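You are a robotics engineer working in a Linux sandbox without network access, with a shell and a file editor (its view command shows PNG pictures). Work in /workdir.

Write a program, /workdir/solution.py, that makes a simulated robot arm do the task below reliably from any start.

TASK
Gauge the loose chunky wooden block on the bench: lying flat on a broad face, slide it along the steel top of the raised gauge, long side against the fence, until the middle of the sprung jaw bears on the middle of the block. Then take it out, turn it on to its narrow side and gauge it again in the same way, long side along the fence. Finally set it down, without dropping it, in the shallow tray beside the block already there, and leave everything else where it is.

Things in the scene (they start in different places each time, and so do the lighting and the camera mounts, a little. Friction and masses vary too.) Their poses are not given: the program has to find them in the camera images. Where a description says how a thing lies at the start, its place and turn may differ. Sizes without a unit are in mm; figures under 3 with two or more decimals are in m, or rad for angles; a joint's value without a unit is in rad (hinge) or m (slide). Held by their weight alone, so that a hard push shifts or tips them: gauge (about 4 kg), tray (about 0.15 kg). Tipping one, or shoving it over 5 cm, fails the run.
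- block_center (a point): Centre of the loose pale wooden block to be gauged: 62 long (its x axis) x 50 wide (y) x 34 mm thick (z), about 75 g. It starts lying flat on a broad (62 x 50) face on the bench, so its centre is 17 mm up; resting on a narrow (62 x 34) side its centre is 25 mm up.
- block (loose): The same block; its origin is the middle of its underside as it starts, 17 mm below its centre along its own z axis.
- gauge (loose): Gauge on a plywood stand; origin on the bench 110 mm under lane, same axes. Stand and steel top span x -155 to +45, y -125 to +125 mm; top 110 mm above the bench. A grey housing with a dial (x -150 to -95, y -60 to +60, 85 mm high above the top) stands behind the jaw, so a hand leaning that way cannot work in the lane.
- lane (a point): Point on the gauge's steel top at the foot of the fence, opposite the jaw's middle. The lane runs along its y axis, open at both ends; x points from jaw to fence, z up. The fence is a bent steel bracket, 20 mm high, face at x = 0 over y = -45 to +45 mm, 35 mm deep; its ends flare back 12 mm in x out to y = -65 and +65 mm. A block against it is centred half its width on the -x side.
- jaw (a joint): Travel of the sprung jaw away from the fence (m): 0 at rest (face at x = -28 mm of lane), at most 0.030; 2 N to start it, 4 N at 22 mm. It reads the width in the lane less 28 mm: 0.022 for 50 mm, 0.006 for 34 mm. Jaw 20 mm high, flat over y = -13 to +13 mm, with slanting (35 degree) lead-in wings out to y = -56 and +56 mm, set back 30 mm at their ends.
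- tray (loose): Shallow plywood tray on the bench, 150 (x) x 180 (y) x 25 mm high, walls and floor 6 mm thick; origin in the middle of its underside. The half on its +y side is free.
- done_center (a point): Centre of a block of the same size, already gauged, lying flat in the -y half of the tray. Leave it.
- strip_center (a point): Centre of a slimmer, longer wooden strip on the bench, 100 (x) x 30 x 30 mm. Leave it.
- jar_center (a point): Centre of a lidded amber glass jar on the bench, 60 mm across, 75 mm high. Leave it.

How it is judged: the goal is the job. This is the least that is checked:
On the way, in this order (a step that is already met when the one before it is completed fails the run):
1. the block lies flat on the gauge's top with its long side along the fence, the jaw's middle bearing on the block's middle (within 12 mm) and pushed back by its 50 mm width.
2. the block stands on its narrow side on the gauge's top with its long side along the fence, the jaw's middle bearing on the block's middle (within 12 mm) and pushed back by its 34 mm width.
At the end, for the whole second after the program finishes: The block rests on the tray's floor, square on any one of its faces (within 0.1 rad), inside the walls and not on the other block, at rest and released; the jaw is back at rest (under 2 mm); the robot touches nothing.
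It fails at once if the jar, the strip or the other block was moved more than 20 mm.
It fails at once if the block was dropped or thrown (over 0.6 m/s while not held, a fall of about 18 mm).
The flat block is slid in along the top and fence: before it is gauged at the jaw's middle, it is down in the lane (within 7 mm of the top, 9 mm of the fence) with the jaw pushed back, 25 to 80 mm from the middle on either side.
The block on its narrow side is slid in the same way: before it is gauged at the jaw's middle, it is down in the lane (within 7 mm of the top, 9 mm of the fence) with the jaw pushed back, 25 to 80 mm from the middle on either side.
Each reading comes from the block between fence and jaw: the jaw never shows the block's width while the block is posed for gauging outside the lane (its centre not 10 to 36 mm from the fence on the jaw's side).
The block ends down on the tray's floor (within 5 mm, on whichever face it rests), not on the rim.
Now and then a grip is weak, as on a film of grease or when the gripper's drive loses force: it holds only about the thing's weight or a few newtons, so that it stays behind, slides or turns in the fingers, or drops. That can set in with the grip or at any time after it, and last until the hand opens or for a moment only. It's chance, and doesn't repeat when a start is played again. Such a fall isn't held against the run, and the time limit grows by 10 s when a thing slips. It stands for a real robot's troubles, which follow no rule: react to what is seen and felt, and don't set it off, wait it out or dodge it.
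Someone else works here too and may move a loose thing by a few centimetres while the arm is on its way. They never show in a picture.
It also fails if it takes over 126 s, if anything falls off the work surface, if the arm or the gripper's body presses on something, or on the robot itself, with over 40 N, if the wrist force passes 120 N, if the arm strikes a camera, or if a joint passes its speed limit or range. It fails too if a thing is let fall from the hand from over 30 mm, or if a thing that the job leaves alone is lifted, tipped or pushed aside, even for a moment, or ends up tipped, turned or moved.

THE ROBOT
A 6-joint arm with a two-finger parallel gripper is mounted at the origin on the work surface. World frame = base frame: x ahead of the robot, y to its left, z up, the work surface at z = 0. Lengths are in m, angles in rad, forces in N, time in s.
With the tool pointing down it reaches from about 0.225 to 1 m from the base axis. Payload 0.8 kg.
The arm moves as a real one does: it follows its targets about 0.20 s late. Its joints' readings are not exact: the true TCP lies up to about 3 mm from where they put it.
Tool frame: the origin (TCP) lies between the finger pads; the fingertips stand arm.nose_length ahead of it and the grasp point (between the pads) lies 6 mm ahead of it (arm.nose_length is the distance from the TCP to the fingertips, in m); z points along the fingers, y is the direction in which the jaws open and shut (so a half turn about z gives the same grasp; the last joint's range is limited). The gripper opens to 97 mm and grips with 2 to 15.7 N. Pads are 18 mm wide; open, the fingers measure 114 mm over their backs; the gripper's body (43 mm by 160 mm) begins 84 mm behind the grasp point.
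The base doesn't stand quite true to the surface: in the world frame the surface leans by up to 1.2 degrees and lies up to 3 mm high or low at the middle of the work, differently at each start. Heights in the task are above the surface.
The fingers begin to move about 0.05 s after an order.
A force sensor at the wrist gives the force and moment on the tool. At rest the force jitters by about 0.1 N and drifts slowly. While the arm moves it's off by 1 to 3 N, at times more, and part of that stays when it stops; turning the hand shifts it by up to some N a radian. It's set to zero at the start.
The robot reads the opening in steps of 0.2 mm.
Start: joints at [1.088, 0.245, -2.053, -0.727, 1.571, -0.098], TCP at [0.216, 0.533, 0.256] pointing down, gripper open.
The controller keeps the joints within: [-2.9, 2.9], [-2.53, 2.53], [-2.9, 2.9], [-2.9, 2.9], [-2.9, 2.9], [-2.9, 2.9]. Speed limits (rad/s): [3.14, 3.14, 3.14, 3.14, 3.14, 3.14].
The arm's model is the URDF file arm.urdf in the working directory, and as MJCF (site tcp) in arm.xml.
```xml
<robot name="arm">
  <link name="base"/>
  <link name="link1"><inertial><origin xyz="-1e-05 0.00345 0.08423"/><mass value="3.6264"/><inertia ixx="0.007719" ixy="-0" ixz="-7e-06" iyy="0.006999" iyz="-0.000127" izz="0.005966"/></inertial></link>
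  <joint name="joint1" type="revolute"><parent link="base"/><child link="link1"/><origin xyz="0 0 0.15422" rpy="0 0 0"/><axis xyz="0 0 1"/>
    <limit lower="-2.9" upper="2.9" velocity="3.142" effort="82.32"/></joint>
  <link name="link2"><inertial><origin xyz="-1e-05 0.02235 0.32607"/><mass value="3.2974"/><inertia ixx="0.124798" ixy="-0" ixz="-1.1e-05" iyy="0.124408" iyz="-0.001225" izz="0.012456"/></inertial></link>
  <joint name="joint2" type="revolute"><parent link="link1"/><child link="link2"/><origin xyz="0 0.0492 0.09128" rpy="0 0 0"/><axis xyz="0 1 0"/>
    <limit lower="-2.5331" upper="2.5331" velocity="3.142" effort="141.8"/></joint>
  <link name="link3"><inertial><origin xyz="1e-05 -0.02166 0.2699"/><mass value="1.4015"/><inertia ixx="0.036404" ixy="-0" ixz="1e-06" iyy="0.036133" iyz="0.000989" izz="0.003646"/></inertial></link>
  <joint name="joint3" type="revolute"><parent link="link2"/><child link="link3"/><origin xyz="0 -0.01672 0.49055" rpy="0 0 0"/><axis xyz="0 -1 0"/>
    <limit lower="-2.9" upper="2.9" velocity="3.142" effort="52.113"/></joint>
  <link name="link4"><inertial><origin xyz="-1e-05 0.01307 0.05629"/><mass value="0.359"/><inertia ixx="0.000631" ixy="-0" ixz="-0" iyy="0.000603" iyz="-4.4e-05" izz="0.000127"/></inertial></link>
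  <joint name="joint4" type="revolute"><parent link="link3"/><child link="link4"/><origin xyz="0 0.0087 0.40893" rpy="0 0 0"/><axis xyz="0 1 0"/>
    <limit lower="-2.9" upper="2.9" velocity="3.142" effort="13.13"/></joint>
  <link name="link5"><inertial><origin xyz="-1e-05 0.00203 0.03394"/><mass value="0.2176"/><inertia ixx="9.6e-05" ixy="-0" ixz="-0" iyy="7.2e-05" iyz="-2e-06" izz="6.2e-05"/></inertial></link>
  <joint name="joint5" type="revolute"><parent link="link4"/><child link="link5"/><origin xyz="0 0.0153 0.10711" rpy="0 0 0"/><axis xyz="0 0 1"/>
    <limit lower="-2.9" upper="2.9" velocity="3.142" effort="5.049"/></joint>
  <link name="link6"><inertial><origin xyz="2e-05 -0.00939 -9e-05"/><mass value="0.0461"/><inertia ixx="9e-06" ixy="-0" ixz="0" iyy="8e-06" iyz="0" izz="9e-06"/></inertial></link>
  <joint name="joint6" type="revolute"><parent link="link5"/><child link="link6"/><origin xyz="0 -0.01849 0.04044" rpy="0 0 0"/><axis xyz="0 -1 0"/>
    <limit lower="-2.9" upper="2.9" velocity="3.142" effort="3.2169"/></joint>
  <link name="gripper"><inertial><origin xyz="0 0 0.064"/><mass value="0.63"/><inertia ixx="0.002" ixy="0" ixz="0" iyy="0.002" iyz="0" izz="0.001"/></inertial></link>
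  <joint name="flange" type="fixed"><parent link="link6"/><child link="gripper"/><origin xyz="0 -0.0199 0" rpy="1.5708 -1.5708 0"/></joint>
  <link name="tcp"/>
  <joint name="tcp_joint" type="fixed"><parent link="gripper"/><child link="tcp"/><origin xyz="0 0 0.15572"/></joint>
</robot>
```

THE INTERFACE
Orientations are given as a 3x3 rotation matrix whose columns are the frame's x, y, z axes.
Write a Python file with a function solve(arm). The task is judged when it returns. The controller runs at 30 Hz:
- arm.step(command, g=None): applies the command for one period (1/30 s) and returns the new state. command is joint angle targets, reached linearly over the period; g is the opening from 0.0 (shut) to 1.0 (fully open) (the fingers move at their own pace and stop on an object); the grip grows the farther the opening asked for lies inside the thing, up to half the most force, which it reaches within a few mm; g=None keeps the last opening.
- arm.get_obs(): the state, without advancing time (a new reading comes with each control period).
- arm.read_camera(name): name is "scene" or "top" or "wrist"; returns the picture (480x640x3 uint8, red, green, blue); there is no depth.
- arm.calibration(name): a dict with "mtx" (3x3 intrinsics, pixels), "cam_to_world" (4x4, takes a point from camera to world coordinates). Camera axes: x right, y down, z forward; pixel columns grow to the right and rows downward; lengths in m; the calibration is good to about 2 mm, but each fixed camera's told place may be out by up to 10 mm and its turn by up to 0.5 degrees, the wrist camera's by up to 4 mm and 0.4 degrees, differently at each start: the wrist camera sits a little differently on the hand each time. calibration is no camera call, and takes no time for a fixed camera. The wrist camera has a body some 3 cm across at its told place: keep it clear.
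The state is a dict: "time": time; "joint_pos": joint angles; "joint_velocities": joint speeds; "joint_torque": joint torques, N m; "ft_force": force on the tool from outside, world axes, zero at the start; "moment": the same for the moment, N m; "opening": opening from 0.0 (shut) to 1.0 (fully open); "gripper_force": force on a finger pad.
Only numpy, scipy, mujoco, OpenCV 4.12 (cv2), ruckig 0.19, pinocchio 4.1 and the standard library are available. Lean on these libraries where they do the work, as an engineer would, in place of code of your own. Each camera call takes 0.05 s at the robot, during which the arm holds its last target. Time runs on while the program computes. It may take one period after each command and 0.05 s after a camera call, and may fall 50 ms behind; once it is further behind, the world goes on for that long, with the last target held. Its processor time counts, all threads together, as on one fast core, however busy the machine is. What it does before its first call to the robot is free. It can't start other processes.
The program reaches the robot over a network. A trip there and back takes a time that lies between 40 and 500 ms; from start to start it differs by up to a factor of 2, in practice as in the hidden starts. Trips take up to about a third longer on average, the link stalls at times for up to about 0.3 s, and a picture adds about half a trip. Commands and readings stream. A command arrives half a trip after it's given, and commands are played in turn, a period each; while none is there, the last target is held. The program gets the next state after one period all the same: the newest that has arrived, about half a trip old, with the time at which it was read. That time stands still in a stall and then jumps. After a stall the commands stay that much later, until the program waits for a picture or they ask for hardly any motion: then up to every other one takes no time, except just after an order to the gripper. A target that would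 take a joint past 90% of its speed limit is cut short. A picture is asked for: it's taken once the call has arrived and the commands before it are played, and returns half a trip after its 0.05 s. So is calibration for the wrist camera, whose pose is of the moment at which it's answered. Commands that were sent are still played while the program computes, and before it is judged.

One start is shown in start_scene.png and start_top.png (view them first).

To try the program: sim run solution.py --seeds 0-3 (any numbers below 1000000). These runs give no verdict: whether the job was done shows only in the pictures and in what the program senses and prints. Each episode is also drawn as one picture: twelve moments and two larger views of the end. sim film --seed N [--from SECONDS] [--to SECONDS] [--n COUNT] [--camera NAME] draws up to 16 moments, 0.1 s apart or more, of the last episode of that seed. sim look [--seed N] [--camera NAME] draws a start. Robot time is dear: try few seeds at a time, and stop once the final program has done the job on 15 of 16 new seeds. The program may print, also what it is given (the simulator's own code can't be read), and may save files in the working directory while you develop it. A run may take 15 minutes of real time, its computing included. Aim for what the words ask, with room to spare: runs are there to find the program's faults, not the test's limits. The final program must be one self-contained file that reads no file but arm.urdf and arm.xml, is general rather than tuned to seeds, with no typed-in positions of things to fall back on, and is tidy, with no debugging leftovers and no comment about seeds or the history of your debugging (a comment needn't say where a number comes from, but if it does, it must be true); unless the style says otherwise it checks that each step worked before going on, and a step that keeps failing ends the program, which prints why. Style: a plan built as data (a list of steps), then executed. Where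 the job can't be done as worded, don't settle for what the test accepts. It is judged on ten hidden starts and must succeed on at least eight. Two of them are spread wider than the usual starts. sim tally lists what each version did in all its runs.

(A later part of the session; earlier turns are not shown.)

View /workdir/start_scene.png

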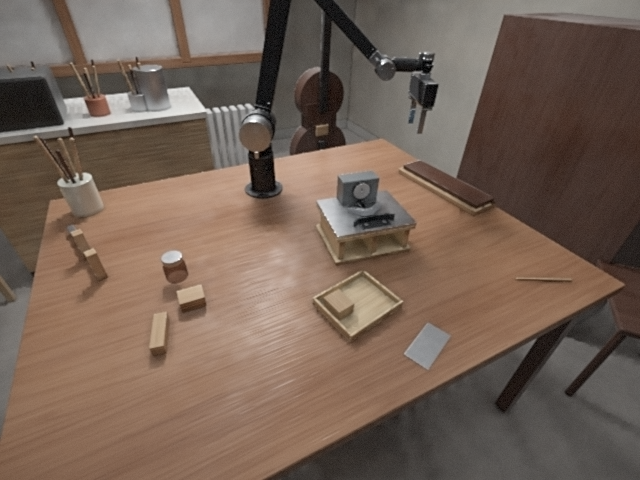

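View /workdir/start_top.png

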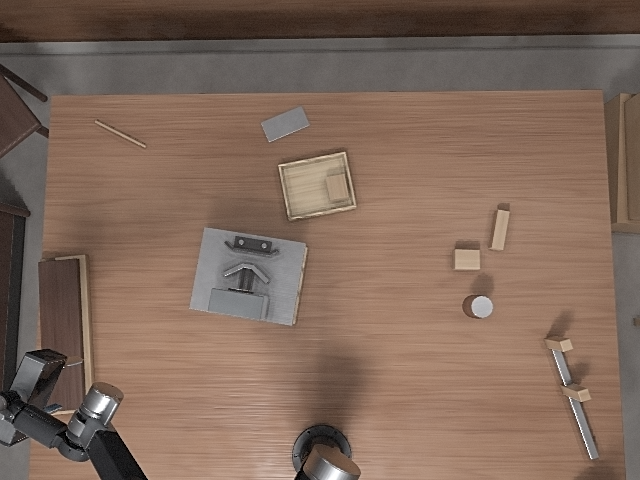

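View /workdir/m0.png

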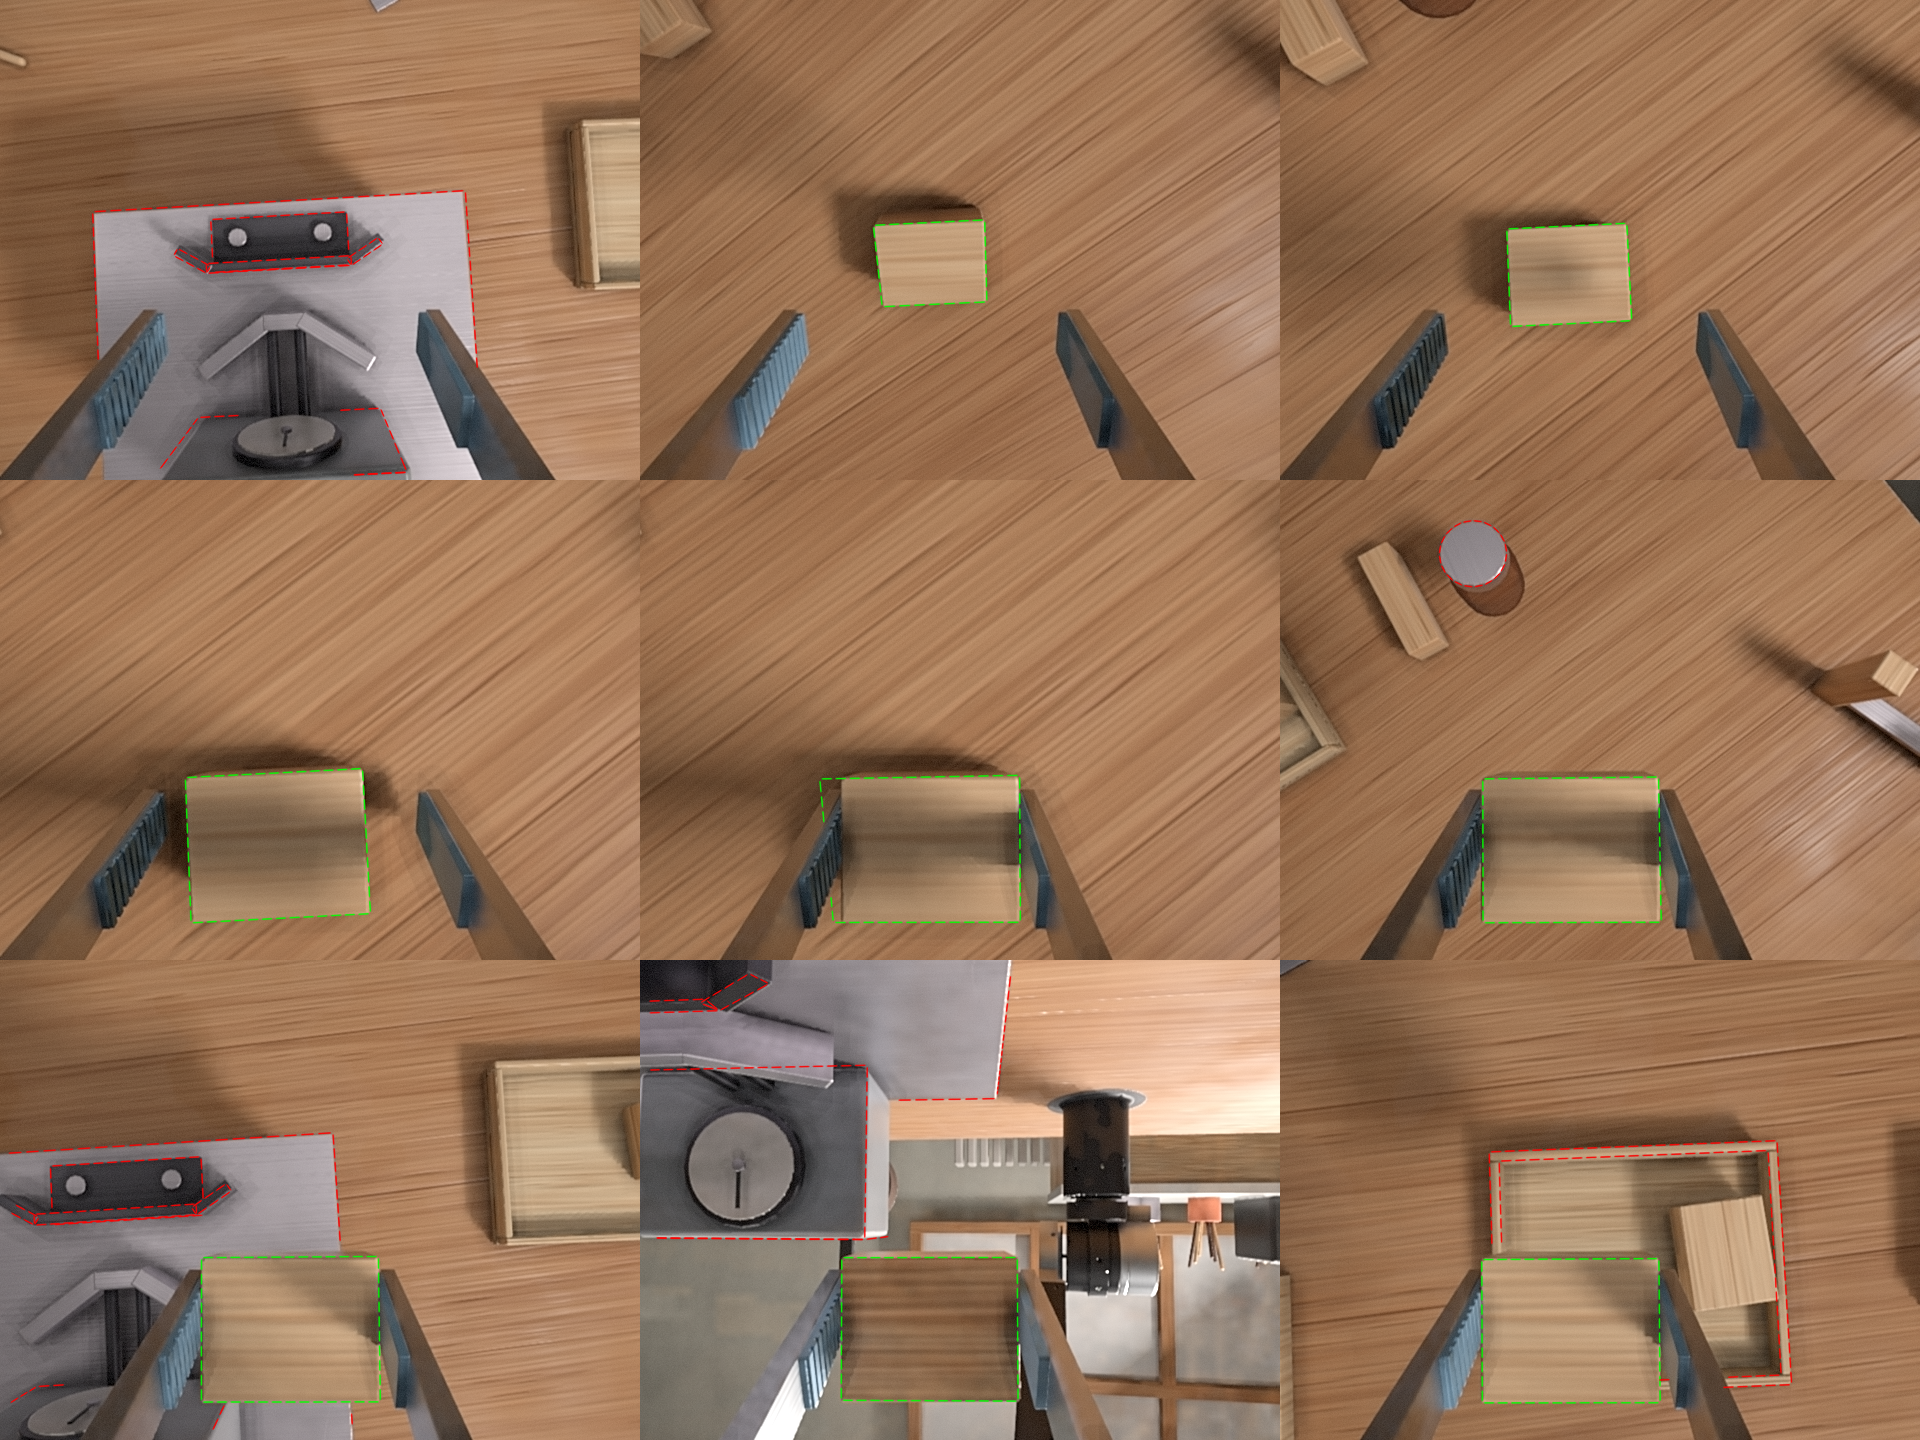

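```bash
cd /workdir; python - <<'E'
s=open('part1.py').read()
a=s.index('def locate_block(');b=s.index('def true_mount(')
s=s[:a]+'''def locate_block(picture, centre, levels, faces, others=(), radius=0.05, tilt=0.01):
    """Find the block near centre, resting in one of the attitudes at one of the levels, outside the other things."""
    shape, spacing, fits = SHAPES["block"], max(0.004, picture.pixel_size(centre) * 2), [Fit(pose(centre), 0.0)]
    for level, face in itertools.product(levels, faces):
        middle = np.array([*centre[:2], level + half_height(face)])
        shifts = grid(radius, spacing)
        for other in others:
            shifts = shifts[(abs(apply(inv(other.frame), middle + shifts)) - other.half).max(1) > 0.006]
        if not len(shifts):
            continue
        for start in picture.scan(shape, spun(pose(middle, face), np.arange(24) * np.pi / 24), shifts, spacing):
            frame, score = picture.refine(shape, start, slack(0.02, 0.006, tilt, 0.2), others)
            inside, around = picture.paleness(Box(frame, BLOCK.half))
            fits.append(Fit(frame, score * min(2 * inside, 1) + 0.4 * (inside - around)))
    return max(fits, key=lambda fit: fit.score)


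def locate_held(picture, tool, held, others=()):
    """The pose in the tool frame of the block between the pads. It takes a better match to depart from held."""
    shape, tight, loose = SHAPES["block"], [0.002] * 3 + [0.012] * 3, [0.006] * 3 + [0.1] * 3
    fits = [(picture.refine(shape, tool @ held, tight, others, (4, 3, 2, 2)), 0.0),
            (picture.refine(shape, tool @ held, loose, others, (8, 6, 4, 3, 2, 2)), 0.05)]
    if fits[0][0].score < 0.85:
        frames = spun(tool @ held, np.linspace(-0.8, 0.8, 17), tool[:3, 1])
        shifts = grid(0.024, 0.003, tool[:3, 0], tool[:3, 2])
        fits += [(picture.refine(shape, start, loose, others), 0.1)
                 for start in picture.scan(shape, frames, shifts, 0.003, others, count=5)]
    ranked = [(fit.score - handicap, Fit(inv(tool) @ fit.frame, fit.score)) for fit, handicap in fits]
    return max(ranked, key=lambda entry: entry[0] - 100 * max(abs(entry[1].frame[1, 3]) - 0.002, 0))[1]


'''+s[b:]
s=s.replace('"""How much paler the picture is inside a box\'s outline than around it."""','"""The share of pale wood inside a box\'s outline, and around it."""')
s=s.replace('''        if min(pale.shape) < 4:
            return 0.0
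''','''        if min(pale.shape) < 4:
            return 0.0, 0.0
''').replace("return cv2.mean(pale, inside)[0] - cv2.mean(pale, around)[0]","return cv2.mean(pale, inside)[0], cv2.mean(pale, around)[0]")
s=s.replace('''"gauge": Shape(GAUGE,''','''"gauge": Shape(GAUGE + JAW,''')
s=s.replace('''FULL_OPENING,''','''TRAY_TAKEN = box((-69, 69), (-84, -8), (6, 40))

FULL_OPENING,''',1)
open('part1.py','w').write(s)
E
cat > part2.py <<'E'


# ---------------------------------------------------------------- the arm

PERIOD = 1 / 30
JOINT_RANGE = np.array([[-2.8, 2.8], [-2.4, 2.4], [-2.8, -0.25], [-2.3, 2.3], [0.45, 2.7], [-2.83, 2.83]])
JOINT_SPEED = np.array([1.3, 1.3, 1.5, 1.6, 1.6, 2.2])
JOINT_ACCELERATION = np.array([3.0, 3.0, 4.0, 5.0, 5.0, 7.0])
BUMP_FORCE = 13.0       # a change of force that ends a guarded move
TOUCH_FORCE = 2.0
TOUCH_DEPTH = 0.0004    # how far past a surface the target lies to press with about that force


class Robot:
    """Kinematics, smooth and guarded moves, and the gripper."""

    def __init__(self, arm):
        self.arm = arm
        self.model = mujoco.MjModel.from_xml_path("arm.xml")
        self.data = mujoco.MjData(self.model)
        self.state = arm.get_obs()
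        self.home = self.joints = np.array(self.state["joint_pos"])
        self.forces = deque([self.state["ft_force"]], maxlen=8)
        self.gripped = None     # the width of what is between the pads

    def forward(self, joints):
        self.data.qpos[:] = joints
        mujoco.mj_kinematics(self.model, self.data)
        return pose(self.data.site_xpos[0], self.data.site_xmat[0].reshape(3, 3))

    def inverse(self, target, joints=None):
        """Joint angles for a tool pose, near the given ones or else elbow up; None if out of range."""
        afresh = joints is None
        if afresh:
            bearing = heading(target[:3, 3])
            joints = np.array([bearing, *self.home[1:5], bearing - heading(target[:3, 1]) - np.pi / 2])
        joints, jacobian = joints.copy(), np.zeros((6, 6))
        for _ in range(40):
            now = self.forward(joints)
            error = np.r_[target[:3, 3] - now[:3, 3], rotvec(target[:3, :3] @ now[:3, :3].T)]
            if abs(error).max() < 2e-5:
                if afresh:
                    joints[5] = (joints[5] + np.pi) % (2 * np.pi) - np.pi
                return joints if ((joints > JOINT_RANGE[:, 0]) & (joints < JOINT_RANGE[:, 1])).all() else None
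            mujoco.mj_comPos(self.model, self.data)
            mujoco.mj_jacSite(self.model, self.data, jacobian[:3], jacobian[3:], 0)
            change = np.linalg.solve(jacobian.T @ jacobian + 1e-5 * np.eye(6), jacobian.T @ error)
            joints += change * min(1, 0.4 / abs(change).max())
        return None

    def reach(self, target, joints=None):
        joints = self.inverse(target, joints)
        if joints is None:
            raise StepFailed(f"the pose at {target[:3, 3].round(3)} is out of reach")
        return joints

    def wrist(self, joints):
        """Boxes round the motors of the last three joints."""
        self.forward(joints)
        return [Box(pose(self.data.xpos[i], self.data.xmat[i].reshape(3, 3)), np.full(3, half))
                for i, half in ((4, 0.05), (5, 0.035), (6, 0.035))]

    @property
    def target(self):
        return self.forward(self.joints)

    @property
    def tool(self):
        return self.forward(self.state["joint_pos"])

    @property
    def opening(self):
        return self.state["opening"] * FULL_OPENING

    def force(self, readings=8):
        return np.mean(list(self.forces)[-readings:], axis=0)

    def step(self, joints, grip=None):
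        self.joints, self.state = joints, self.arm.step(joints, grip)
        self.forces.append(self.state["ft_force"])
        if self.gripped and self.opening < self.gripped - 0.005:
            self.gripped = None
            raise Slipped("the block has left the fingers")

    def step_to(self, target):
        self.step(self.reach(target, self.joints))

    def wait(self, seconds, until=lambda: False):
        for _ in range(round(seconds / PERIOD)):
            self.step(self.joints)
            if until():
                break

    def settle(self):
        self.wait(0.3)
        self.wait(1.5, lambda: difference(self.tool, self.target)[0] < 0.002
                  and abs(self.state["joint_velocities"]).max() < 0.012)

    def set_opening(self, opening):
        self.step(self.joints, float(np.clip(opening / FULL_OPENING, 0, 1)))

    @staticmethod
    def progress(speed, acceleration):
        """A jerk-limited run from 0 to 1, one value a period."""
        request, trajectory = InputParameter(1), Trajectory(1)
        request.target_position = [1.0]
        request.max_velocity, request.max_acceleration, request.max_jerk = [speed], [acceleration], [8 * acceleration]
        Ruckig(1).calculate(request, trajectory)
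        times = np.arange(1, np.ceil(trajectory.duration / PERIOD) + 1) * PERIOD
        return [trajectory.at_time(min(t, trajectory.duration))[0][0] for t in times]

    def follow(self, knots, length, speed, guarded):
        """Run through evenly spaced joint knots, which cover a path of this length."""
        knots, marks = np.array(knots), np.linspace(0, 1, len(knots))
        rate = abs(np.diff(knots, axis=0)).max(0) * (len(knots) - 1) + 1e-3
        length = max(length, 1e-3)
        rest = self.force()
        for share in self.progress(min(speed / length, *(JOINT_SPEED / rate)),
                                   min(1.2 / length, *(JOINT_ACCELERATION / rate))):
            self.step(np.array([np.interp(share, marks, column) for column in knots.T]))
            if guarded and norm(self.force(2) - rest) > BUMP_FORCE:
                self.move(self.tool, 0.15)
                raise StepFailed("the hand met something in its way")

    def move(self, target, speed=0.35, guarded=False):
        """Move the tool in a straight line."""
        start = self.target
        length, angle = difference(start, target)
        swing, knots = rotvec(target[:3, :3] @ start[:3, :3].T), [self.joints]
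        for share in np.linspace(0, 1, 2 + int(length / 0.012 + angle / 0.06))[1:]:
            position = start[:3, 3] + share * (target - start)[:3, 3]
            knots.append(self.reach(pose(position, turn(share * swing) @ start[:3, :3]), knots[-1]))
        self.follow(knots, length, speed, guarded)

    def swing(self, target):
        """Move the tool round the base to a pose, turning the wrist the way its range allows."""
        first, last = self.joints, self.reach(target)
        ends = np.array([[norm(f[:2, 3]), heading(f[:2, 3]), f[2, 3]] for f in (self.target, target)])
        knots = [first]
        for share in np.linspace(0, 1, 17)[1:]:
            radius, bearing, height = ends[0] + share * (ends[1] - ends[0])
            joints = first + share * (last - first)
            position = radius * np.cos(bearing), radius * np.sin(bearing), height
            level = self.inverse(pose(position, self.forward(joints)[:3, :3]), joints)
            knots.append(joints if level is None else level)
        self.follow(knots, difference(self.forward(first), target)[0], 0.55, False)

    def touch(self, direction, travel, rest, speed=0.003):
        """Creep along direction until something pushes back, and stay lightly pressed on it."""
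        start = self.target
        for tick in range(1, int(travel / speed / PERIOD) + 20):
            self.step_to(shifted(start, direction * min(tick * PERIOD * speed, travel)))
            if (rest - self.force(2)) @ direction > TOUCH_FORCE:
                depth = (self.tool - start)[:3, 3] @ direction + TOUCH_DEPTH
                self.move(shifted(start, direction * depth))
                return True
        return False

    def slide(self, offset, speed, rest, pressing, dwell):
        """Move by offset while keeping a light pressure along each of the pressing directions (rows)."""
        start, give = self.target, np.zeros(len(pressing))
        gain, limit = 0.0002, 0.002     # m/s per N of error; most give
        for share in self.progress(speed / norm(offset), 0.2 / norm(offset)) + [1.0] * round(dwell / PERIOD):
            felt = self.force(3) - rest
            if norm(felt) > 1.5 * BUMP_FORCE:
                self.move(self.tool)
                raise StepFailed("the block jammed in the lane")
            give = np.clip(give + gain * PERIOD * (TOUCH_FORCE + pressing @ felt), -limit, limit)
            self.step_to(shifted(start, share * offset + give @ pressing))


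# ---------------------------------------------------------------- the job

TRAVEL_HEIGHT = 0.27    # of the tool; what it carries clears the gauge's housing
# A lean is a turn of the hand about its jaws' axis, from upright; below zero the camera rises.
USUAL_LEAN = np.radians(-20)
LEANS = np.radians([-20, -25, 0, -45, 25, 45])
FINGER_ROOM = 0.008     # between each open pad and the block
LANE_MOUTH = -0.090     # lane y at which the block is put on the top, short of the fence and the jaw's wing
LANE_JOIN = -0.055      # lane y at which it is brought up against the fence
FENCE_GAP = 0.003
GOOD_BLOCK, GOOD_FIT = 0.72, 0.5    # least scores of a fit to the loose block, and to anything else
TILTED = [turn(axis * angle) @ face for face in (FLAT, NARROW) for axis in (X, Y) for angle in (-0.45, 0.45)]

Grasp = namedtuple("Grasp", "tool width")


def leaning(yaw, lean=USUAL_LEAN):
    """The hand's orientation with its camera on the side that yaw points to."""
    return turn(Z * yaw) @ turn(Y * lean) @ np.diag([1, -1, -1])


def yaw_of(tool):
    return heading(tool[:3, 1]) + np.pi / 2


def tilt_of(tool):
    return np.arccos(np.clip(-tool[2, 2], -1, 1))


def require(condition, complaint, kind=StepFailed):
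    if not condition:
        raise kind(complaint)


class Job:
    """What is known of the scene, and the steps that the plan is made of."""

    def __init__(self, arm):
        self.arm, self.robot = arm, Robot(arm)
        self.things = {}            # poses of the gauge (its lane), the tray, the strip and the jar
        self.block = None           # where the block was last seen or let go
        self.held = None            # its pose in the tool frame, while it is gripped
        self.width = 2 * BLOCK.half[0]
        self.is_down = False        # it is gripped, and resting on something
        self.at_gauge = False       # the hand has stayed by the lane since the gauge was last measured
        self.intrinsics = self.mount = None

    # ---- looking

    def fixed_picture(self, name):
        calibration = self.arm.calibration(name)
        return Picture(self.arm.read_camera(name), calibration["mtx"], calibration["cam_to_world"])

    def look(self):
        """A wrist picture, with the arm at rest. The pose of a block in the hand is measured in it."""
        robot = self.robot
        robot.wait(0.45)
        for _ in range(3):
            rgb = self.arm.read_camera("wrist")
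            robot.step(robot.joints)
            if abs(robot.state["joint_velocities"]).max() < 0.03:
                break
        tool = robot.tool
        picture = Picture(rgb, self.intrinsics, tool @ self.mount, placed(tool, fingers(robot.opening)))
        if self.held is not None:
            fit = locate_held(picture, tool, self.held, placed(self.things["gauge"], FENCE))
            require(fit.score > GOOD_FIT, "the block is not seen between the pads", Slipped)
            shift, angle = difference(self.held, fit.frame)
            if shift > 0.004 or angle > 0.08:
                print(f"the block has moved {shift * 1000:.0f} mm and turned {angle:.2f} rad in the fingers")
            self.held = fit.frame
            picture.hand += placed(tool @ self.held, [BLOCK])
        return picture

    def measure(self, picture, name, **search):
        """Update a thing's pose from a picture. Returns how far it is from where it was thought to be."""
        fit = locate(picture, name, self.things[name], **search)
        require(fit.score > GOOD_FIT, f"the {name} is not seen where it should be")
        shift = difference(fit.frame, self.things[name])[0]
        self.things[name] = fit.frame
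        return shift

    def measure_neighbours(self, picture, spot):
        for name, frame in self.things.items():
            near = gap(self.solids(name), [Box(pose(spot), np.zeros(3))]) < 0.13
            if near and picture.contains(picture.project(frame[:3, 3])):
                fit = locate(picture, name, frame, radius=0.04, swing=0.0 if name == "jar" else 0.25)
                if fit.score > GOOD_FIT + 0.1:
                    self.things[name] = fit.frame

    def sightings(self, picture):
        """Places of block-sized patches of pale wood that are none of the known things, nearest first."""
        gauge = self.things["gauge"]
        known = np.zeros((picture.height, picture.width), np.uint8)
        for name, solid in (("strip", STRIP), ("tray", TRAY_OUTSIDE), ("gauge", STAND)):
            grown = Box(self.things[name] @ solid.frame, solid.half + 0.005)
            cv2.fillConvexPoly(known, picture.outline(corners(grown)), 1)
        cv2.fillConvexPoly(known, picture.outline(apply(gauge, face_edges(STAND)[:, 0])), 0)
        mask = (picture.materials[0] > 0.5).astype(np.uint8) & (1 - known)
        _, _, stats, centres = cv2.connectedComponentsWithStats(cv2.morphologyEx(mask, cv2.MORPH_OPEN, np.ones((5, 5))))
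        spots = []
        for area, centre in zip(stats[1:, cv2.CC_STAT_AREA], centres[1:]):
            spot = picture.on_level(centre, gauge[2, 3] + 0.03)
            if not self.over_gauge(spot):
                spot = picture.on_level(centre, 0.025)
            if 0.0008 < area * picture.pixel_size(spot) ** 2 < 0.008 and 0.23 < norm(spot[:2]) < 0.9:
                spots.append(spot)
        return sorted(spots, key=lambda s: norm((s - self.block[:3, 3])[:2]))

    def over_gauge(self, spot, margin=0.0):
        local = apply(inv(self.things["gauge"] @ STAND.frame), spot)
        return (abs(local[:2]) < STAND.half[:2] + margin).all()

    def spot_block(self, picture, spot):
        """Look for the loose block in a picture: first lying squarely near spot, then wherever there is pale wood."""
        others = [b for name in ("strip", "tray") for b in self.solids(name)] + self.solids("gauge")[:2]
        top = self.things["gauge"][2, 3]
        squarely = (FLAT, NARROW, ON_END)
        sightings = self.sightings(picture)[:2]
        tries = [(spot, squarely, 0.045, 0.01), *((s, squarely, 0.025, 0.01) for s in sightings),
                 *((s, TILTED, 0.02, 0.2) for s in [*sightings[:1], spot])]
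        for centre, faces, radius, tilt in tries:
            levels = [] if self.over_gauge(centre, -radius) else [0.0]
            if self.over_gauge(centre, radius):
                levels += [top, top + FENCE_HEIGHT] if faces is squarely else [top]
            fit = locate_block(picture, centre, levels, faces, others, radius, tilt)
            if fit.score > GOOD_BLOCK:
                return fit.frame
        return None

    def places_to_look(self):
        yield self.block[:3, 3]
        print("the block is not where it was; looking for it with the fixed cameras")
        self.go_over(self.robot.forward(self.robot.home))
        self.robot.wait(0.3)
        yield from self.sightings(self.fixed_picture("top"))[:1]
        yield apply(self.things["tray"], [0, 0.04, 0.02])
        self.go_over(self.robot.forward(self.robot.home))
        self.robot.wait(0.3)
        yield from self.sightings(self.fixed_picture("scene"))[:2]

    def find_block(self, yaw=None):
        """Measure the loose block, and the things round it, from above."""
        for spot in self.places_to_look():
            rotation = leaning(heading(spot) if yaw is None else yaw)
            self.go_over(pose(spot, rotation))
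            picture, yaw = self.look(), None
            self.measure_neighbours(picture, spot)
            found = self.spot_block(picture, spot)
            if found is not None:
                self.block = found
                return
        raise StepFailed("the block cannot be found")

    # ---- choosing poses

    def solids(self, name):
        return placed(self.things[name], {"gauge": GAUGE, "tray": TRAY + [TRAY_TAKEN], "strip": [STRIP], "jar": JAR}[name])

    def obstacles(self, block):
        """All that the hand has to miss when it is at the block, if the block rests at this pose."""
        bench = min(block[2, 3] - half_height(block[:3, :3]), 0.008)
        return [Box(pose([0.5, 0, bench - 0.05]), np.array([2, 2, 0.05])),
                *(b for name in self.things for b in self.solids(name))]

    def clearance(self, tool, opening, obstacles, offsets):
        """Joint angles for a tool pose, and the least gap to the obstacles as the hand is moved by the offsets."""
        joints = self.robot.inverse(tool)
        if joints is None:
            return None, -1.0
        camera = Box(self.mount, np.full(3, 0.02))
        hand = placed(tool, [*fingers(opening), PALM, camera]) + self.robot.wrist(joints)
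        return joints, gap([Box(shifted(b.frame, offset), b.half) for offset in offsets for b in hand], obstacles)

    def lane_pose(self, face, held):
        """The tool pose that puts the block, on this face, against the fence at the jaw's middle; or None."""
        lane = self.things["gauge"]
        rotation = turn(Z * np.pi / 2) @ face
        half = abs(rotation) @ BLOCK.half
        block = lane @ pose([-half[0], 0, half[2]], rotation)
        for symmetry in HALF_TURNS:
            tool = block @ symmetry @ inv(held)
            if tool[:3, 1] @ lane[:3, 1] < -0.9 and tool[2, 2] < -0.1:
                offsets = [lane[:3, 1] * y for y in np.linspace(LANE_MOUTH, 0, 3)]
                in_reach = self.robot.inverse(shifted(tool, offsets[0] + Z * 0.045)) is not None
                if in_reach and self.clearance(tool, self.width, self.obstacles(block), offsets)[1] > 0.002:
                    return tool
        return None

    def resting_pose(self, blocks, held):
        """The best tool pose for setting the block down at one of these poses; or None."""
        options = []
        for block, symmetry in itertools.product(blocks, HALF_TURNS):
            tool = block @ symmetry @ inv(held)
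            if tilt_of(tool) < np.radians(80) and abs(tool[2, 1]) < 0.3:
                joints, room = self.clearance(tool, self.width + 2 * FINGER_ROOM, self.obstacles(block),
                                              [Z * z for z in (0, 0.03, 0.07)])
                if room > 0.002:
                    travel = norm(joints - self.robot.joints)
                    options.append((tilt_of(tool) + 0.15 * travel + 200 * max(0.006 - room, 0), tool))
        return min(options, key=lambda option: option[0])[1] if options else None

    def tray_pose(self, held):
        return self.resting_pose([self.things["tray"] @ pose([0, 0.04, TRAY_FLOOR + half_height(face)], turn(Z * yaw) @ face)
                                  for face in (FLAT, NARROW, ON_END) for yaw in (0, np.pi / 2)], held)

    def parking_pose(self, face, held):
        """A tool pose for setting the block down on this face: at the lane's mouth if it is there, else on clear bench."""
        here, lane = self.robot.target[:3, 3], self.things["gauge"]
        rotation, height = turn(Z * np.pi / 2) @ face, half_height(face)
        if self.at_gauge:
            tool = self.resting_pose([lane @ pose([-0.028, LANE_MOUTH, height], rotation)], held)
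            if tool is not None:
                return tool
        things = [b for name in self.things for b in self.solids(name)]
        spots = [turn(Z * bearing) @ [radius, 0, height]
                 for radius in np.arange(0.32, 0.57, 0.06) for bearing in np.arange(-0.8, 0.3, 0.15)]
        spot = min(spots, key=lambda s: norm(s - here) + 20 * max(0.12 - gap([Box(pose(s), np.zeros(3))], things), 0))
        return self.resting_pose([pose(spot, turn(Z * (heading(spot) + yaw)) @ rotation) for yaw in (0, np.pi / 2)], held)

    def next_pose(self, face, held):
        """The tool pose for gauging this face; with no face, for setting the block in the tray."""
        return self.tray_pose(held) if face is None else self.lane_pose(face, held)

    def jaw_beside(self, block):
        """The jaw's boxes, pushed back as far as the block makes it go."""
        for travel in np.arange(0, 0.031, 0.003):
            jaw = placed(self.things["gauge"] @ pose(-X * travel), JAW)
            if gap(jaw, [Box(block, BLOCK.half)]) > -0.002:
                break
        return jaw

    def choose_grasp(self, faces):
        """The grasp that is clear of everything and serves for the most of the faces still to come; or None."""
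        axes = self.block[:3, :3].T
        upright = abs(axes[:, 2]).argmax()
        up = axes[upright] * np.sign(axes[upright, 2])
        obstacles = self.obstacles(self.block) + self.jaw_beside(self.block)
        best, best_merit = None, -np.inf
        for across, lean in itertools.product([i for i in range(3) if i != upright], LEANS):
            width = 2 * BLOCK.half[across]
            for y in (axes[across], -axes[across]):
                x = np.cross(up, y)
                # Off centre, so that the fingers pass over the fence once the block is turned.
                point = self.block[:3, 3] + 0.005 * up - 0.0065 * x * (lean < 0)
                tool = pose(point, np.c_[x, y, -up] @ turn(-Y * lean)) @ pose(-Z * GRASP_POINT)
                joints, room = self.clearance(tool, width + 2 * FINGER_ROOM, obstacles,
                                              [Z * z for z in (0, 0.03, 0.07, 0.12)])
                if room < 0.002 or abs(joints[5]) > 2.7:
                    continue
                held = inv(tool) @ self.block
                served = len(list(itertools.takewhile(lambda f: self.next_pose(f, held) is not None, faces)))
                turnable = served > 0 or self.can_turn(held, faces[0])
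                merit = served + 0.5 * turnable - 150 * max(0.006 - room, 0) - 0.02 * abs(joints[5]) - 0.1 * abs(lean)
                if merit > best_merit:
                    best, best_merit = Grasp(tool, width), merit
            if best_merit > len(faces) + 0.35:
                break
        return best

    @staticmethod
    def can_turn(held, face):
        """Whether the block, held so, could be put on this face with the hand leaning no more than suits the bench."""
        block = pose(rotation=FLAT if face is None else face)
        return min(tilt_of(block @ symmetry @ inv(held)) for symmetry in HALF_TURNS) < np.radians(50)

    # ---- handling

    def rise(self):
        """Straight up to travel height, righting the hand on the way if it leans far."""
        robot = self.robot
        tool = robot.target
        if tool[2, 3] > TRAVEL_HEIGHT - 0.02:
            return
        rotation = tool[:3, :3]
        if tilt_of(tool) > np.radians(55):
            robot.move(shifted(tool, Z * 0.04))
            rotation = leaning(yaw_of(tool))
        robot.move(pose([*tool[:2, 3], TRAVEL_HEIGHT], rotation))

    def go_over(self, tool):
        self.rise()
        self.robot.swing(pose([*tool[:2, 3], TRAVEL_HEIGHT], tool[:3, :3]))

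    def pick(self, faces):
        robot = self.robot
        self.at_gauge = False
        guess = self.choose_grasp(faces)
        self.find_block(None if guess is None else yaw_of(guess.tool))
        for _ in range(3):
            grasp = self.choose_grasp(faces)
            require(grasp is not None, "there is no room to grasp the block")
            above = shifted(grasp.tool, Z * (half_height(self.block[:3, :3]) + 0.028))
            robot.set_opening(grasp.width + 2 * FINGER_ROOM)
            if robot.target[2, 3] > TRAVEL_HEIGHT - 0.02 or difference(robot.target, above)[1] > 0.5:
                self.go_over(above)
            robot.move(above, guarded=True)
            expected = self.block
            self.block = self.recheck_block(self.look())
            shift, angle = difference(expected, self.block)
            if shift < 0.008 and angle < 0.1:
                break
        else:
            raise StepFailed("the block keeps moving")
        tool = self.block @ inv(expected) @ grasp.tool
        robot.move(shifted(tool, Z * (above - grasp.tool)[2, 3]))
        robot.move(tool, 0.04, guarded=True)
        robot.wait(0.25)
        robot.set_opening(grasp.width - 0.012)
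        robot.wait(0.4)
        robot.wait(1.2, lambda: robot.state["gripper_force"] > 6)
        robot.wait(0.1)
        self.width = grasp.width
        require(abs(robot.opening - grasp.width) < 0.004, "the fingers did not close on the block")
        require(robot.state["gripper_force"] > 4, "the grip is weak")
        self.held, robot.gripped = inv(robot.tool) @ self.block, grasp.width
        self.held[1, 3] = 0
        robot.move(shifted(tool, Z * 0.04), 0.12)

    def recheck_block(self, picture):
        """The block's pose from just above it, allowing for its having been moved."""
        near = picture.refine(SHAPES["block"], self.block, slack(0.005, 0.003, 0.01, 0.05), reaches=(8, 6, 4, 3, 2, 2))
        if near.score > 0.8:
            return near.frame
        level = self.block[2, 3] - half_height(self.block[:3, :3])
        fit = locate_block(picture, self.block[:3, 3], [level], [self.block[:3, :3]],
                           self.solids("strip") + self.solids("tray"))
        require(fit.score > GOOD_BLOCK, "the block is not under the hand")
        return fit.frame

    def let_go(self):
        robot = self.robot
        self.block = robot.tool @ self.held
        self.held, self.is_down, robot.gripped = None, False, None
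        robot.set_opening(self.width + 2 * FINGER_ROOM)
        robot.wait(0.4)
        robot.wait(1.0, lambda: robot.opening > self.width + FINGER_ROOM)
        robot.move(shifted(robot.target, Z * 0.05), 0.15)

    def set_down(self, tool, doubt):
        """Lower the block until it touches, which is within doubt of this tool pose, and let it go."""
        robot = self.robot
        robot.move(shifted(tool, Z * doubt), 0.06, guarded=True)
        robot.settle()
        self.is_down = True
        if not robot.touch(-Z, 2 * doubt + 0.003, robot.force(), 0.004):
            print("the block gave way in the fingers as it was set down")
        robot.wait(0.3)
        self.let_go()

    def park(self, face):
        """Put the block down, on this face if it can be, to take a better hold of it."""
        for choice in (FLAT if face is None else face, FLAT, NARROW, ON_END):
            tool = self.parking_pose(choice, self.held)
            if tool is not None:
                break
        require(tool is not None, "there is nowhere to put the block down")
        on_gauge = self.over_gauge(tool[:3, 3])
        if not on_gauge:
            self.go_over(tool)
        self.robot.move(shifted(tool, Z * 0.04), guarded=True)
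        self.set_down(tool, 0.007 if on_gauge else 0.012)

    def recover(self):
        """After a failed step: let go of a block that is down or gone, and get the hand clear."""
        robot = self.robot
        if self.held is not None and (self.is_down or robot.gripped is None):
            self.let_go()
        elif self.held is None:
            robot.set_opening(max(robot.opening, self.width + 2 * FINGER_ROOM))
            robot.wait(0.3)
        self.at_gauge = False
        self.rise()

    # ---- the steps

    def survey(self):
        """Correct the wrist camera's mount, and find everything in the top picture."""
        calibration = self.arm.calibration("wrist")
        told = inv(self.robot.tool) @ calibration["cam_to_world"]
        self.intrinsics = calibration["mtx"]
        fit = true_mount(self.arm.read_camera("wrist"), self.intrinsics, told)
        require(fit.score > GOOD_FIT, "the pads are not seen in the wrist picture")
        self.mount = fit.frame
        self.things, self.block = survey_bench(self.fixed_picture("top"))

    def hold(self, *faces):
        """Get the block into the hand in a way that serves for the first of the faces, and if it can be for all."""
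        for _ in range(3):
            if self.held is None:
                self.pick(faces)
            if self.next_pose(faces[0], self.held) is not None:
                return
            print("this hold will not do; putting the block down to take another")
            self.park(faces[0])
        raise StepFailed("no hold on the block serves")

    def gauge(self, face, *later):
        """Put the block on the gauge's top and slide it along the fence to the jaw's middle."""
        robot = self.robot
        self.hold(face, *later)
        if not self.at_gauge:
            lane = self.things["gauge"]
            self.go_over(pose(apply(lane, [-0.035, -0.05, 0]), leaning(heading(lane[:3, 0]))))
            self.measure(self.look(), "gauge")
            self.at_gauge = True

        def at_mouth(height):
            tool = self.lane_pose(face, self.held)
            require(tool is not None, "the block has shifted too far in the fingers", Slipped)
            return shifted(tool, self.things["gauge"][:3, :3] @ [-FENCE_GAP, LANE_MOUTH, height])

        robot.move(at_mouth(0.035), guarded=True)
        moved = self.measure(self.look(), "gauge", swing=0.2, sigma=slack(0.004, 0.004, 0.002, 0.005))
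        require(moved < 0.010, "the gauge has been moved")
        robot.move(at_mouth(0.035))
        robot.move(at_mouth(0.004), 0.05, guarded=True)
        robot.settle()
        rest, (to_fence, along, up) = robot.force(), self.things["gauge"][:3, :3].T
        self.is_down = True
        require(robot.touch(-up, 0.010, rest), "the block gives way instead of pressing on the top", Slipped)
        robot.move(shifted(robot.target, along * (LANE_JOIN - LANE_MOUTH)), 0.04, guarded=True)
        require(robot.touch(to_fence, FENCE_GAP + 0.006, rest), "the block does not press on the fence", Slipped)
        robot.slide(-along * LANE_JOIN, 0.03, rest, np.array([to_fence, -up]), dwell=0.6)
        self.check_seated(face)

    def check_seated(self, face):
        picture = self.look()
        self.measure(picture, "gauge", radius=0.02, swing=0.05, sigma=slack(0.002, 0.002, 0.002, 0.004))
        block = inv(self.things["gauge"]) @ self.robot.tool @ self.held
        rotation = turn(Z * np.pi / 2) @ face
        half = abs(rotation) @ BLOCK.half
        error = block[:3, 3] - [-half[0], 0, half[2]]
        angle = min(difference(block @ symmetry, pose(rotation=rotation))[1] for symmetry in HALF_TURNS)
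        report = f"{(error * 1000).round(1)} mm and {angle:.3f} rad from its seat"
        require((abs(error) < 0.006).all() and angle < 0.07, f"the block is {report}", Slipped)
        print(f"gauged across {half[0] * 2000:.0f} mm, seen {report}")

    def take_out(self):
        """Slide the block back out of the lane and lift it off the top."""
        if self.held is None:
            return      # it was let go after a slip; the next step picks it up
        robot, lane = self.robot, self.things["gauge"]
        robot.move(shifted(robot.target, lane[:3, :3] @ [-0.0015, LANE_MOUTH, 0.001]), 0.07, guarded=True)
        self.is_down = False
        robot.move(shifted(robot.target, Z * 0.04), 0.15)

    def in_tray(self):
        """Whether the loose block rests squarely on the floor of the tray's free half."""
        block = inv(self.things["tray"]) @ self.block
        points = corners(Box(block, BLOCK.half))
        return (abs(block[2, :3]).max() > np.cos(0.07) and abs(points[:, 2].min() - TRAY_FLOOR) < 0.009
                and (abs(points[:, :2]) < TRAY_INSIDE.half[:2] + 0.002).all() and block[1, 3] > 0)

    def stow(self):
        """Set the block down in the free half of the tray."""
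        robot = self.robot
        if self.held is None:
            self.find_block()
            if self.in_tray():
                return
        self.hold(None)

        def over_floor(height):
            tool = self.tray_pose(self.held)
            require(tool is not None, "the block has shifted too far in the fingers", Slipped)
            return shifted(tool, Z * height)

        yaw = yaw_of(over_floor(0))
        self.go_over(pose(self.things["tray"][:3, 3] - turn(Z * yaw) @ (X * 0.05), leaning(yaw)))
        self.at_gauge = False
        self.measure(self.look(), "tray")
        self.go_over(over_floor(0))
        robot.move(over_floor(0.06), guarded=True)
        moved = self.measure(self.look(), "tray", swing=0.2, sigma=slack(0.004, 0.003, 0.003, 0.01))
        require(moved < 0.010, "the tray has been moved")
        self.set_down(over_floor(0), 0.006)
        robot.move(shifted(robot.target, Z * 0.04))
        self.block = self.recheck_block(self.look())
        require(self.in_tray(), "the block is not resting in the tray")


PLAN = [
    ("survey the bench", Job.survey, ()),
    ("pick up the block", Job.hold, (FLAT, NARROW)),
    ("gauge it lying flat", Job.gauge, (FLAT, NARROW)),
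    ("take it out", Job.take_out, ()),
    ("gauge it on its narrow side", Job.gauge, (NARROW,)),
    ("take it out again", Job.take_out, ()),
    ("set it down in the tray", Job.stow, ()),
]
TRIES = 4


def solve(arm):
    job = Job(arm)
    for name, action, arguments in PLAN:
        for attempt in range(TRIES):
            try:
                if attempt:
                    job.recover()
                action(job, *arguments)
                break
            except StepFailed as failure:
                print(f"{job.robot.state['time']:5.1f} s  {name}: {failure}")
        else:
            print(f"giving up: could not {name} in {TRIES} tries")
            return
        print(f"{job.robot.state['time']:5.1f} s  {name}: done")
E
cat >> part1.py <<'E'


def survey_bench(picture):
    """Poses of the gauge, tray, strip and jar, and of the block, from the top picture."""
    pale, grey = (mask.copy() for mask in picture.materials)
    things = {}

    def take(name, mask, height, size, origin=pose()):
        fit = picture.footprint(mask, height, size)
        require(fit.score > 0.25, f"no {name} in the top picture")
        return picture.refine(SHAPES[name], fit.frame @ origin, slack(0.006, 0.002, 0.002, 0.1), reaches=(3, 2, 2)).frame

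    def erase(frame, solid):
        for mask in (pale, grey):
            cv2.fillConvexPoly(mask, picture.outline(corners(Box(frame @ solid.frame, solid.half + 0.006))), 0)

    # Of the gauge's two possible headings, the one with the dark fence on it fits the edges better.
    gauge = picture.footprint(grey, GAUGE_HEIGHT, 2 * STAND.half[:2])
    require(gauge.score > 0.25, "no gauge in the top picture")
    origin = pose([-STAND.frame[0, 3], 0, GAUGE_HEIGHT])
    things["gauge"] = max((picture.refine(SHAPES["gauge"], frame @ origin, slack(0.006, 0.002, 0.002, 0.1))
                           for frame in spun(gauge.frame, (0, np.pi))), key=lambda fit: fit.score).frame
    erase(things["gauge"], STAND)
    tray = take("tray", pale, 0.02, 2 * TRAY_OUTSIDE.half[:2])
    things["tray"] = max(spun(tray, (0, np.pi)), key=lambda frame: locate_block(
        picture, apply(frame, [0, -0.045, 0]), [TRAY_FLOOR], [FLAT], radius=0.02).score)
    erase(tray, TRAY_OUTSIDE)
    things["strip"] = take("strip", pale, 0.022, 2 * STRIP.half[:2] + 0.004)
    erase(things["strip"], STRIP)
    things["jar"] = take("jar", grey, JAR_HEIGHT, [1.8 * LID_RADIUS] * 2)
    rough = picture.footprint(pale, 0.025, 2 * BLOCK.half[:2] + 0.004)
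    require(rough.score > 0.25, "no block in the top picture")
    return things, locate_block(picture, rough.frame[:3, 3], [0.0], [FLAT], radius=0.01).frame
E
python - <<'E'
s=open('part2.py').read()
r='''def require(condition, complaint, kind=StepFailed):
    if not condition:
        raise kind(complaint)


'''
open('part2.py','w').write(s.replace(r,''))
s=open('part1.py').read()
open('part1.py','w').write(s.replace('# ---------------------------------------------------------------- geometry',r+'# ---------------------------------------------------------------- geometry'))
E
cat part1.py part2.py > solution.py; rm part1.py part2.py
cat > t2.py <<'E'
exec(open('solution.py').read());exec(open('viz.py').read())
import pickle,glob,time,sys
O=[]
fp=Picture.footprint
def fp2(*a):
    r=fp(*a);print('%.2f'%r.score,end=' ');return r
Picture.footprint=fp2
lb=locate_block
def locate_block(*a,**k):
    r=lb(*a,**k);print('[%.2f]'%r.score,end=' ');return r
for f in sorted(glob.glob('d/start_*'))[int(sys.argv[1]):][:16]:
    I,c=pickle.load(open(f,'rb'))['top'];t=time.process_time()
    P=Picture(I,c['mtx'],c['cam_to_world']);T,B=survey_bench(P);print(round(time.process_time()-t,2),show(T['gauge'])[[0,1,5]],show(T['tray'])[[0,1,5]],show(B)[[0,1,5]])
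    img=I[...,::-1].copy()
    for n,F in [*T.items(),('block',B)]: draw(img,P,SHAPES[n],F,col=(0,255,0) if n=='block' else (0,0,255))
    O.append(img[80:400,100:580])
O+=[O[0]*0]*16
cv2.imwrite('m.png',np.vstack([np.hstack(O[k:k+4]) for k in (0,4,8,12)]))
E
python t2.py 0
```

View /workdir/m.png

```text
0.95 0.46 [0.93] [0.60] 0.80 0.93 0.61 [0.68] 0.63 [681.1 184.6  12.7] [ 659.9 -159.4  -92.1] [ 278.2 -569.3  111.4]
0.98 0.41 [0.66] [0.57] 0.91 0.91 0.80 [1.12] 0.62 [610.1 196.  -14.3] [705.9 -47.6 -83.5] [ 548.4 -358.4  135. ]
0.96 0.42 [0.81] [0.74] 0.71 0.90 0.65 [0.87] 0.56 [491.1 311.    2.2] [611.5 -17.7  73.5] [ 386.8 -439.2   20.8]
0.92 0.45 [0.88] [0.84] 0.77 0.91 0.65 [1.07] 0.57 [566.5 338.7 -11.8] [699.2 -27.6  76.1] [ 535.1 -303.   112.9]
0.98 0.36 [0.55] [0.80] 0.86 0.92 0.54 [0.87] 0.59 [680.8 225.9  -6.6] [ 716.7  -46.3 -104.1] [ 563.9 -334.6   38.5]
0.95 0.39 [0.70] [0.72] 0.72 0.90 0.87 [1.19] 0.55 [675.7 180.2 -12.5] [ 674.  -138.6  -98.7] [ 521.5 -382.8    0.7]
0.99 0.51 [0.82] [0.66] 0.70 0.93 0.73 [1.21] 0.6 [518.5 322.6  -7.5] [ 639.5 -146.9    9.1] [ 409.9 -402.4   17.5]
0.90 0.61 [0.97] [0.58] 0.71 0.91 0.74 [1.23] 0.59 [576.5 252.2  -3.4] [ 594.3 -103.7   -6.5] [ 355.9 -346.    52.7]
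0.99 0.49 [0.60] [0.52] 0.82 0.94 0.88 [0.92] 0.59 [638.2 233.2   7.7] [609.9 -66.8 -90.1] [ 307.3 -388.9  116.5]
0.99 0.34 [0.71] [0.65] 0.73 0.92 0.77 [1.12] 0.59 [518.6 156.5   7.9] [680.1  67.8 -77.8] [ 490.6 -426.   131.7]
0.93 0.38 [0.69] [0.61] 0.87 0.91 0.87 [1.20] 0.59 [561.2 147.9 -10.3] [700.1 -71.5 -80.4] [ 515.2 -162.9   12.3]
0.96 0.37 [0.53] [0.69] 0.67 0.93 0.72 [1.02] 0.57 [468.7 372.2 -13.4] [ 708.7  -45.6 -102. ] [ 541.9 -411.6   60.6]
0.98 0.47 [0.65] [0.69] 0.77 0.92 0.70 [1.03] 0.6 [484.2 350.8  -9.1] [ 655.3 -116.6 -101.9] [ 440.9 -272.4   61.9]
0.99 0.60 [0.69] [0.65] 0.70 0.94 0.87 [1.22] 0.51 [632.  174.2  -7.1] [ 628.8 -118.7  -14.5] [ 605.2 -356.6   -6. ]
0.91 0.45 [0.72] [0.70] 0.79 0.92 0.80 [0.95] 0.54 [549.9 291.6  10.1] [597.5  21.7 -83.7] [ 526.5 -261.    -0.7]
0.98 0.46 [0.68] [0.63] 0.84 0.90 0.68 [1.13] 0.57 [538.4 243.4 -13.2] [643.8 -45.  -92.1] [ 520.7 -204.7  -10. ]
```

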